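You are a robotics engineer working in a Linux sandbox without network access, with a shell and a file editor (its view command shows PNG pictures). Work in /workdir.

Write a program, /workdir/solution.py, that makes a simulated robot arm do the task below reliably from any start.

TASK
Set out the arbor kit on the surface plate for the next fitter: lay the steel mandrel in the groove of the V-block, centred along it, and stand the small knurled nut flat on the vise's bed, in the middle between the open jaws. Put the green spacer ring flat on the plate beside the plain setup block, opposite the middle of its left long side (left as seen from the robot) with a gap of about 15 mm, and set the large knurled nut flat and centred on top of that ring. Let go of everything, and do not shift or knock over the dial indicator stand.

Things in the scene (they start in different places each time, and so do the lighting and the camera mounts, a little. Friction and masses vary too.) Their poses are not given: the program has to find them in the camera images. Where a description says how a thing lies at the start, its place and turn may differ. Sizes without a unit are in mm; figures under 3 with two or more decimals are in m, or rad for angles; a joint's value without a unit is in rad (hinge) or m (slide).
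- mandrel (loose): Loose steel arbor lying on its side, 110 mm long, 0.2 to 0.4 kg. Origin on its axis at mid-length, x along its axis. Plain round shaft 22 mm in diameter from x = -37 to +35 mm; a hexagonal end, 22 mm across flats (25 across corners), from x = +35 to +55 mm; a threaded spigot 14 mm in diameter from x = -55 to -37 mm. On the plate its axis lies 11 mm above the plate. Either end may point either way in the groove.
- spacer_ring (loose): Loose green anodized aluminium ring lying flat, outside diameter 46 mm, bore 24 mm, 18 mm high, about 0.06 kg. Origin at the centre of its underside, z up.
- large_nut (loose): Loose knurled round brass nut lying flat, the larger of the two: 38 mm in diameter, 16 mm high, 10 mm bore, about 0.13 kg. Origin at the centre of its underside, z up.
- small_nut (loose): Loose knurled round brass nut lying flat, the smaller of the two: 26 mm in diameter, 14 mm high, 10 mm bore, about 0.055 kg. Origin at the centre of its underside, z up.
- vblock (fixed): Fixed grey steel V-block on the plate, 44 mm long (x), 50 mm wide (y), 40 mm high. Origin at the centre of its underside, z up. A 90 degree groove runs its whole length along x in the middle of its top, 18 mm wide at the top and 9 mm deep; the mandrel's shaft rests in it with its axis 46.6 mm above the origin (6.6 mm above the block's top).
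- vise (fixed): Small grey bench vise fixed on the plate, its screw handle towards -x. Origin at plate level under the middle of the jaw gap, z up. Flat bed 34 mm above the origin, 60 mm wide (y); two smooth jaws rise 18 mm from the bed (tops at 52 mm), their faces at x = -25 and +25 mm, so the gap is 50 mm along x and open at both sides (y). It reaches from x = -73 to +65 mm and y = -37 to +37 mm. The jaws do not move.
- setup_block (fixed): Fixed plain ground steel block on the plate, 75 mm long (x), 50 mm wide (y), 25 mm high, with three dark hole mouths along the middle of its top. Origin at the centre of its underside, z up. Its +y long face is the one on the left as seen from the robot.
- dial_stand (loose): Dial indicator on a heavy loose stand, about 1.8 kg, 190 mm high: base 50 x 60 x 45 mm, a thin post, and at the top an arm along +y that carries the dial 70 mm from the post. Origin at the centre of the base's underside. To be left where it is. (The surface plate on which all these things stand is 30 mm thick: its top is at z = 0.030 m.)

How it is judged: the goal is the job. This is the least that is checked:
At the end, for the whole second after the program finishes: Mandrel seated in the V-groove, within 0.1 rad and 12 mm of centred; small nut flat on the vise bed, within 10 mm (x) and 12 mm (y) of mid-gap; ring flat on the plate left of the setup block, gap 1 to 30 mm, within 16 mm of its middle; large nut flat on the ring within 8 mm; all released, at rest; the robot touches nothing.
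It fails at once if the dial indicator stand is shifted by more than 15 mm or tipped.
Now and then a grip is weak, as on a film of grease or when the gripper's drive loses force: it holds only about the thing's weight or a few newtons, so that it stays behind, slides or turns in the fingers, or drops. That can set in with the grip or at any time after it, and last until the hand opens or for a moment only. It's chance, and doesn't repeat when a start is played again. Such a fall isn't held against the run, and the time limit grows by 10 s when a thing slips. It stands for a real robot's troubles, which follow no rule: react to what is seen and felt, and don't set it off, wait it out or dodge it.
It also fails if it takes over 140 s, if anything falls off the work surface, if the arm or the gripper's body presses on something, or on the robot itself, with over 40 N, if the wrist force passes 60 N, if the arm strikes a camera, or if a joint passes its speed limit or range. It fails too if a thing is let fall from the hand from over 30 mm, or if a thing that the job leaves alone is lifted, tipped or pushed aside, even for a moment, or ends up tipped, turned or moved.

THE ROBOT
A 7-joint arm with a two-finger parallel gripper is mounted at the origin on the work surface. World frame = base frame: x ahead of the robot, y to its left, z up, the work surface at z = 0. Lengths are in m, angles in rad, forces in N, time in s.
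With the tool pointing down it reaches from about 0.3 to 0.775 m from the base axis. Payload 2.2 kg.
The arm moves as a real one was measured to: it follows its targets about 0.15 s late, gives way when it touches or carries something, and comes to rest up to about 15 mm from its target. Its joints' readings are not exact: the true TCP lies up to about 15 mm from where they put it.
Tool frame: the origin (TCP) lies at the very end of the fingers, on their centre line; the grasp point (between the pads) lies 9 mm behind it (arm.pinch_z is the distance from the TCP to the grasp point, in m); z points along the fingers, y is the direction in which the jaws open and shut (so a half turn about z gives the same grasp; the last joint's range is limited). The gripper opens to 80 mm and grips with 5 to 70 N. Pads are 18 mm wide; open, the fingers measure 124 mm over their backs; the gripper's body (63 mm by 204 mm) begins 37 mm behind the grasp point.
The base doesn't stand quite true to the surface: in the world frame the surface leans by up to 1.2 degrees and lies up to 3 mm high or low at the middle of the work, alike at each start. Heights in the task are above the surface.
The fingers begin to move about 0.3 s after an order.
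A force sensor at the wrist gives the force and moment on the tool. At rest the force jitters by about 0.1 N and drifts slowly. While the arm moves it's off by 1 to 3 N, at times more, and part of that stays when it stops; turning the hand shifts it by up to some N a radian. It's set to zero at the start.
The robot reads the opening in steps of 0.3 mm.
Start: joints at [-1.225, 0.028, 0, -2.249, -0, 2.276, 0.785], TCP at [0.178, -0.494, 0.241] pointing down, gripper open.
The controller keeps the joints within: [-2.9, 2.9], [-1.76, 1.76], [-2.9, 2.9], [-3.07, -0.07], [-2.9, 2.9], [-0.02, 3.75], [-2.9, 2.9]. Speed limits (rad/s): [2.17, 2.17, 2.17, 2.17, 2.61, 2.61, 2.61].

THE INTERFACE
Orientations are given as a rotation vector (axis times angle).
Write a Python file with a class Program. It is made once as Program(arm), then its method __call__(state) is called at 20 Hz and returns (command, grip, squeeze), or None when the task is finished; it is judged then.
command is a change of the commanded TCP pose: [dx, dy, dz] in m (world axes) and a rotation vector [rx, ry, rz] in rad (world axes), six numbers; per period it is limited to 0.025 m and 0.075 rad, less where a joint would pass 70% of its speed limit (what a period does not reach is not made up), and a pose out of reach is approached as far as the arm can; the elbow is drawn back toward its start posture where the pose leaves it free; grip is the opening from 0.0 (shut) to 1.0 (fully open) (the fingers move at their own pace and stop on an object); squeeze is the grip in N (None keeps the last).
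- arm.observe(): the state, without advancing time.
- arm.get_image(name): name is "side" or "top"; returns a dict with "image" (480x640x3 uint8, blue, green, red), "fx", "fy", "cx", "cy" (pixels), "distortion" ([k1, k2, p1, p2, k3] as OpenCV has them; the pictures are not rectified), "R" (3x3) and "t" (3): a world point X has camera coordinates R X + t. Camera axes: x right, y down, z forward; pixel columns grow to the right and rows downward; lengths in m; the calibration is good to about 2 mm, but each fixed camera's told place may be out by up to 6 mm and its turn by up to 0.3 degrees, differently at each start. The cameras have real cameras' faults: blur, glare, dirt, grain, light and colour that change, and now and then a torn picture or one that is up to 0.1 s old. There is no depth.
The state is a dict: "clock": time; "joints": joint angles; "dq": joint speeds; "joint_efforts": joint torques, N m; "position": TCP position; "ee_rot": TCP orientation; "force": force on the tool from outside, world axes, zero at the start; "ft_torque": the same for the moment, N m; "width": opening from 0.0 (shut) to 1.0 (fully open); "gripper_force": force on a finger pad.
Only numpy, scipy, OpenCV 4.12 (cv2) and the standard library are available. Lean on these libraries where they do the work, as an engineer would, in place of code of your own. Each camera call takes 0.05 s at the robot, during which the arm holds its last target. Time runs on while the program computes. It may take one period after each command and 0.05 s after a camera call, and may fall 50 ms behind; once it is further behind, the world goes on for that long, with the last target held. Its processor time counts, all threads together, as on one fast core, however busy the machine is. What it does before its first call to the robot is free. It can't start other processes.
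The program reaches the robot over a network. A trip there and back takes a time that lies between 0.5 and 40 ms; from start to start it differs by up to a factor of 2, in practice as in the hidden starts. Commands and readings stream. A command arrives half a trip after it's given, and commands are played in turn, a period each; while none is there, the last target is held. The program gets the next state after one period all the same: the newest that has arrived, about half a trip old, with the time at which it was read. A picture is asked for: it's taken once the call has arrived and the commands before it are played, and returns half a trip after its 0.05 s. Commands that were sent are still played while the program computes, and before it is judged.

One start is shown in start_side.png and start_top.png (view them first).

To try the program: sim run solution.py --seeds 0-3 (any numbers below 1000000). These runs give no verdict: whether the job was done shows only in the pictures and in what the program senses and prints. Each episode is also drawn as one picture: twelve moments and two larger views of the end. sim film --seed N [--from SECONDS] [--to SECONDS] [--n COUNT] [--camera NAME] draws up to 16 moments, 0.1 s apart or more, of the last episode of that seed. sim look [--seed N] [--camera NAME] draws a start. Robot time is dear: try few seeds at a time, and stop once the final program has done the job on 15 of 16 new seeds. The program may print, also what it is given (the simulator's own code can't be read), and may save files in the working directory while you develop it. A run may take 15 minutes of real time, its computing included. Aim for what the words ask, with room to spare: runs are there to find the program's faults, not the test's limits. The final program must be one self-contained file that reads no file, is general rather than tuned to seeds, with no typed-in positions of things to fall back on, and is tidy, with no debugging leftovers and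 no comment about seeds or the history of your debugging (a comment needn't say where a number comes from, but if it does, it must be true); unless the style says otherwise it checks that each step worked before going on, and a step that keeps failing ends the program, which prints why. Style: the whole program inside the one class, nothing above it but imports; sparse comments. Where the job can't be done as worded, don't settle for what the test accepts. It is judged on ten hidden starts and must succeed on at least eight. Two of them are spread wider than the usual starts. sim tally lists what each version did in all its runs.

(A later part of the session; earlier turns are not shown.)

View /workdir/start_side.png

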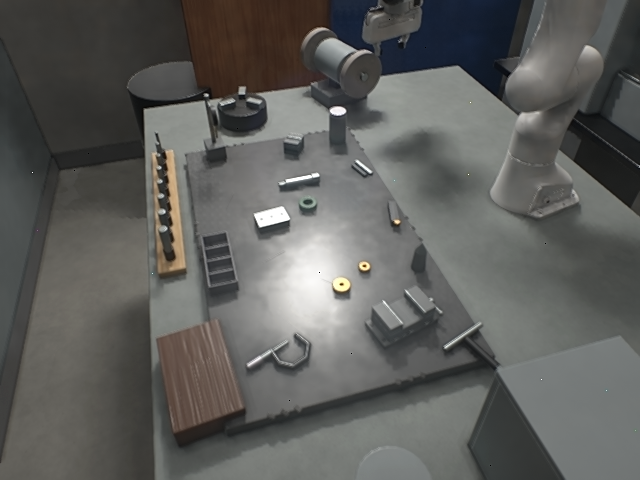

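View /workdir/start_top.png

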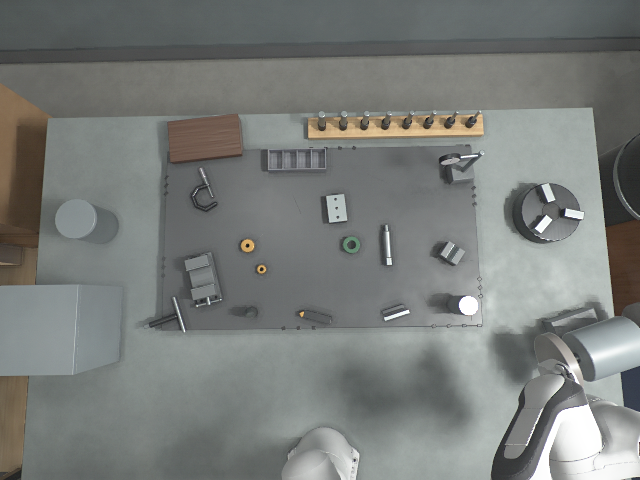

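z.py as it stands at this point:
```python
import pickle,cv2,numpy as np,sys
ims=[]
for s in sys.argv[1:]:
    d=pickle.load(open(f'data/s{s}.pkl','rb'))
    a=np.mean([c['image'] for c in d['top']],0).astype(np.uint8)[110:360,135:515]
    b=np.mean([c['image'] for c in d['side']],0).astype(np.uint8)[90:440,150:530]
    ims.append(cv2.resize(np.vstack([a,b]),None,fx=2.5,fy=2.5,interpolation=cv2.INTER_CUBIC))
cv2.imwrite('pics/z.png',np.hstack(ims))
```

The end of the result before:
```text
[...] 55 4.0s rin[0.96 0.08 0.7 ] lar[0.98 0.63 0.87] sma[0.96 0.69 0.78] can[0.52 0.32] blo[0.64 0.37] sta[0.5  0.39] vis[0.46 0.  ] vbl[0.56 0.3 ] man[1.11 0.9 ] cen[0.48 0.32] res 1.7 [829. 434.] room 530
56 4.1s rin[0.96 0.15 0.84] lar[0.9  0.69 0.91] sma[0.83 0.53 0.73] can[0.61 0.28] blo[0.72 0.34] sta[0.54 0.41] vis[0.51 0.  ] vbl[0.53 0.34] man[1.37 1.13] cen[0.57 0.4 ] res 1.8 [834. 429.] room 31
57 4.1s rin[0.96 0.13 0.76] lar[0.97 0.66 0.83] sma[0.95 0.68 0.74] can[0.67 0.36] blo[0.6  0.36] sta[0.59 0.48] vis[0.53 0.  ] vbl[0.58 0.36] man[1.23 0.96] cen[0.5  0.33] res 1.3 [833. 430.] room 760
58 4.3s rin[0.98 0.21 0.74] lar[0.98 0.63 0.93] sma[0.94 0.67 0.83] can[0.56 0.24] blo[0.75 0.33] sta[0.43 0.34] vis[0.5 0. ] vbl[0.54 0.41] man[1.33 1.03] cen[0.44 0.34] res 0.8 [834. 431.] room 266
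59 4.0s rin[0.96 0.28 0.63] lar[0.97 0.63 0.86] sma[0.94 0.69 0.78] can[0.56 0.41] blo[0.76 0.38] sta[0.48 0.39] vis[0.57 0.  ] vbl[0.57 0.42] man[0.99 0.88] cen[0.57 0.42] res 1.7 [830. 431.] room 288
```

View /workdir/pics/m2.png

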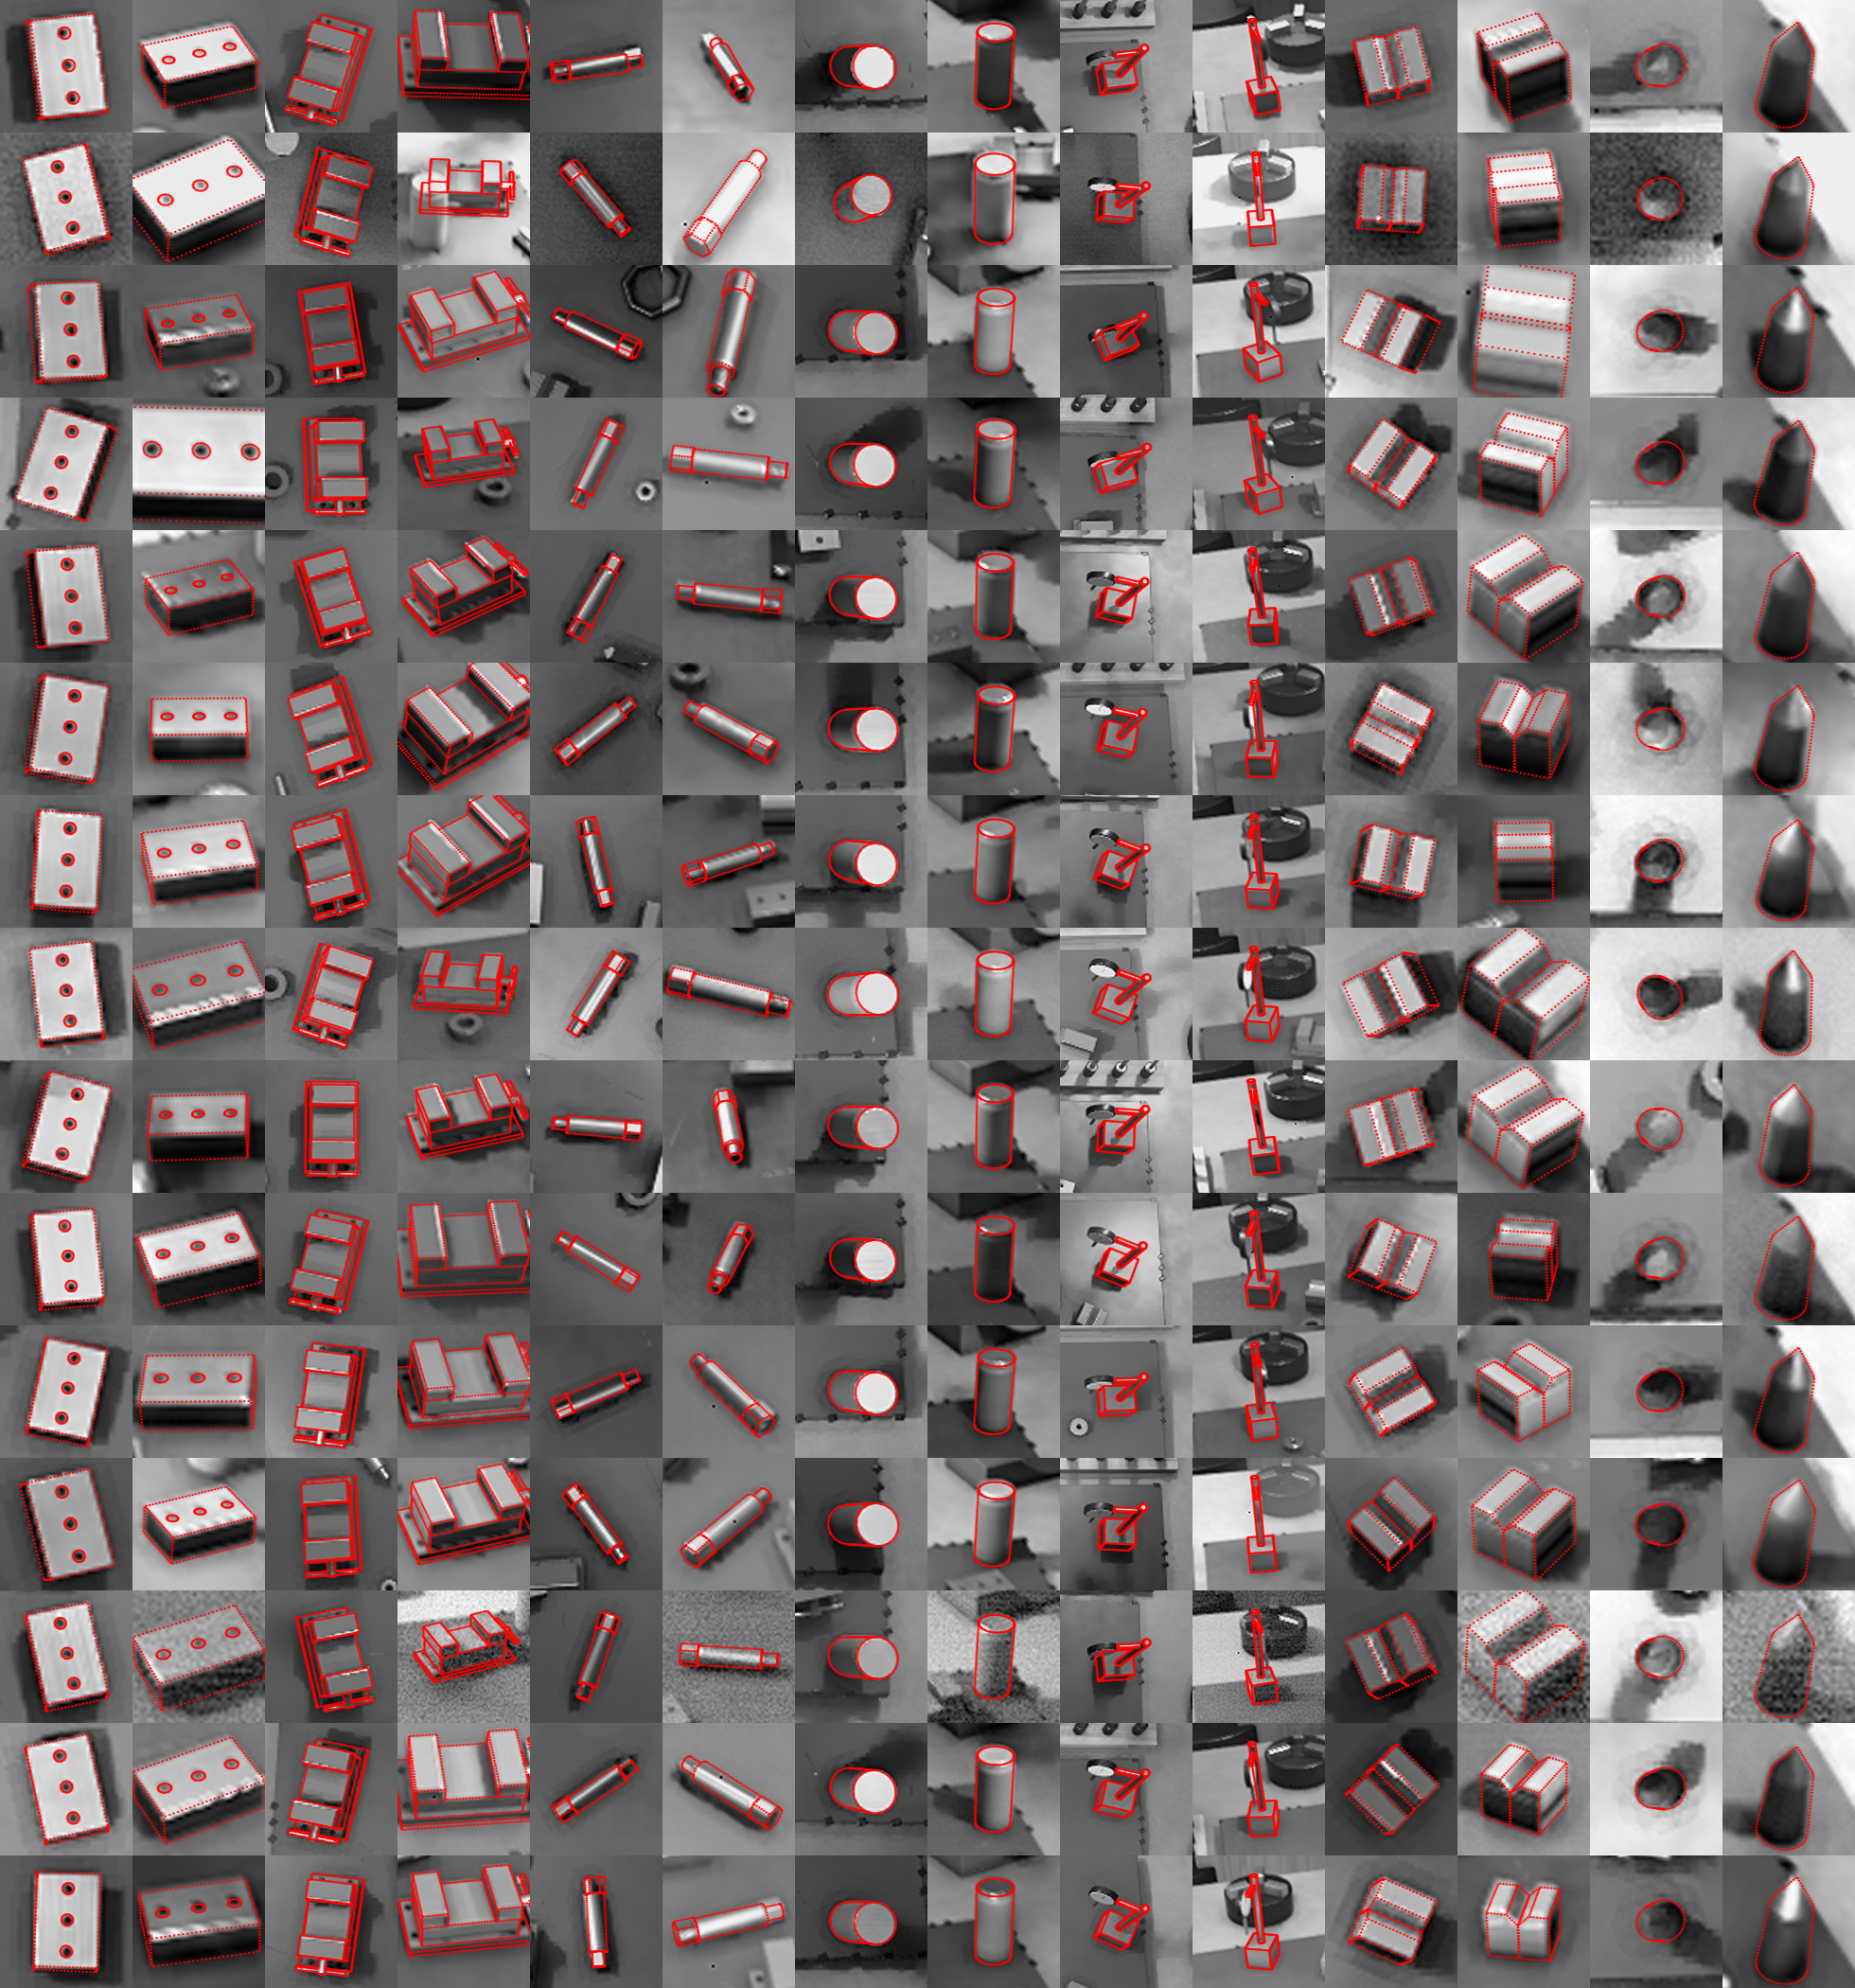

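```bash
cd /workdir; python3 - <<'E'
import cv2,numpy as np
r=[cv2.imread(f'pics/m{s//15}.png')[(s%15)*140:(s%15+1)*140] for s in (0,2,13,16,19,22,24,30,45,47,50,52,59)]
cv2.imwrite('pics/z2.png',np.vstack(r))
E
python3 z.py 0 2
```

View /workdir/pics/z2.png

View /workdir/pics/z.png

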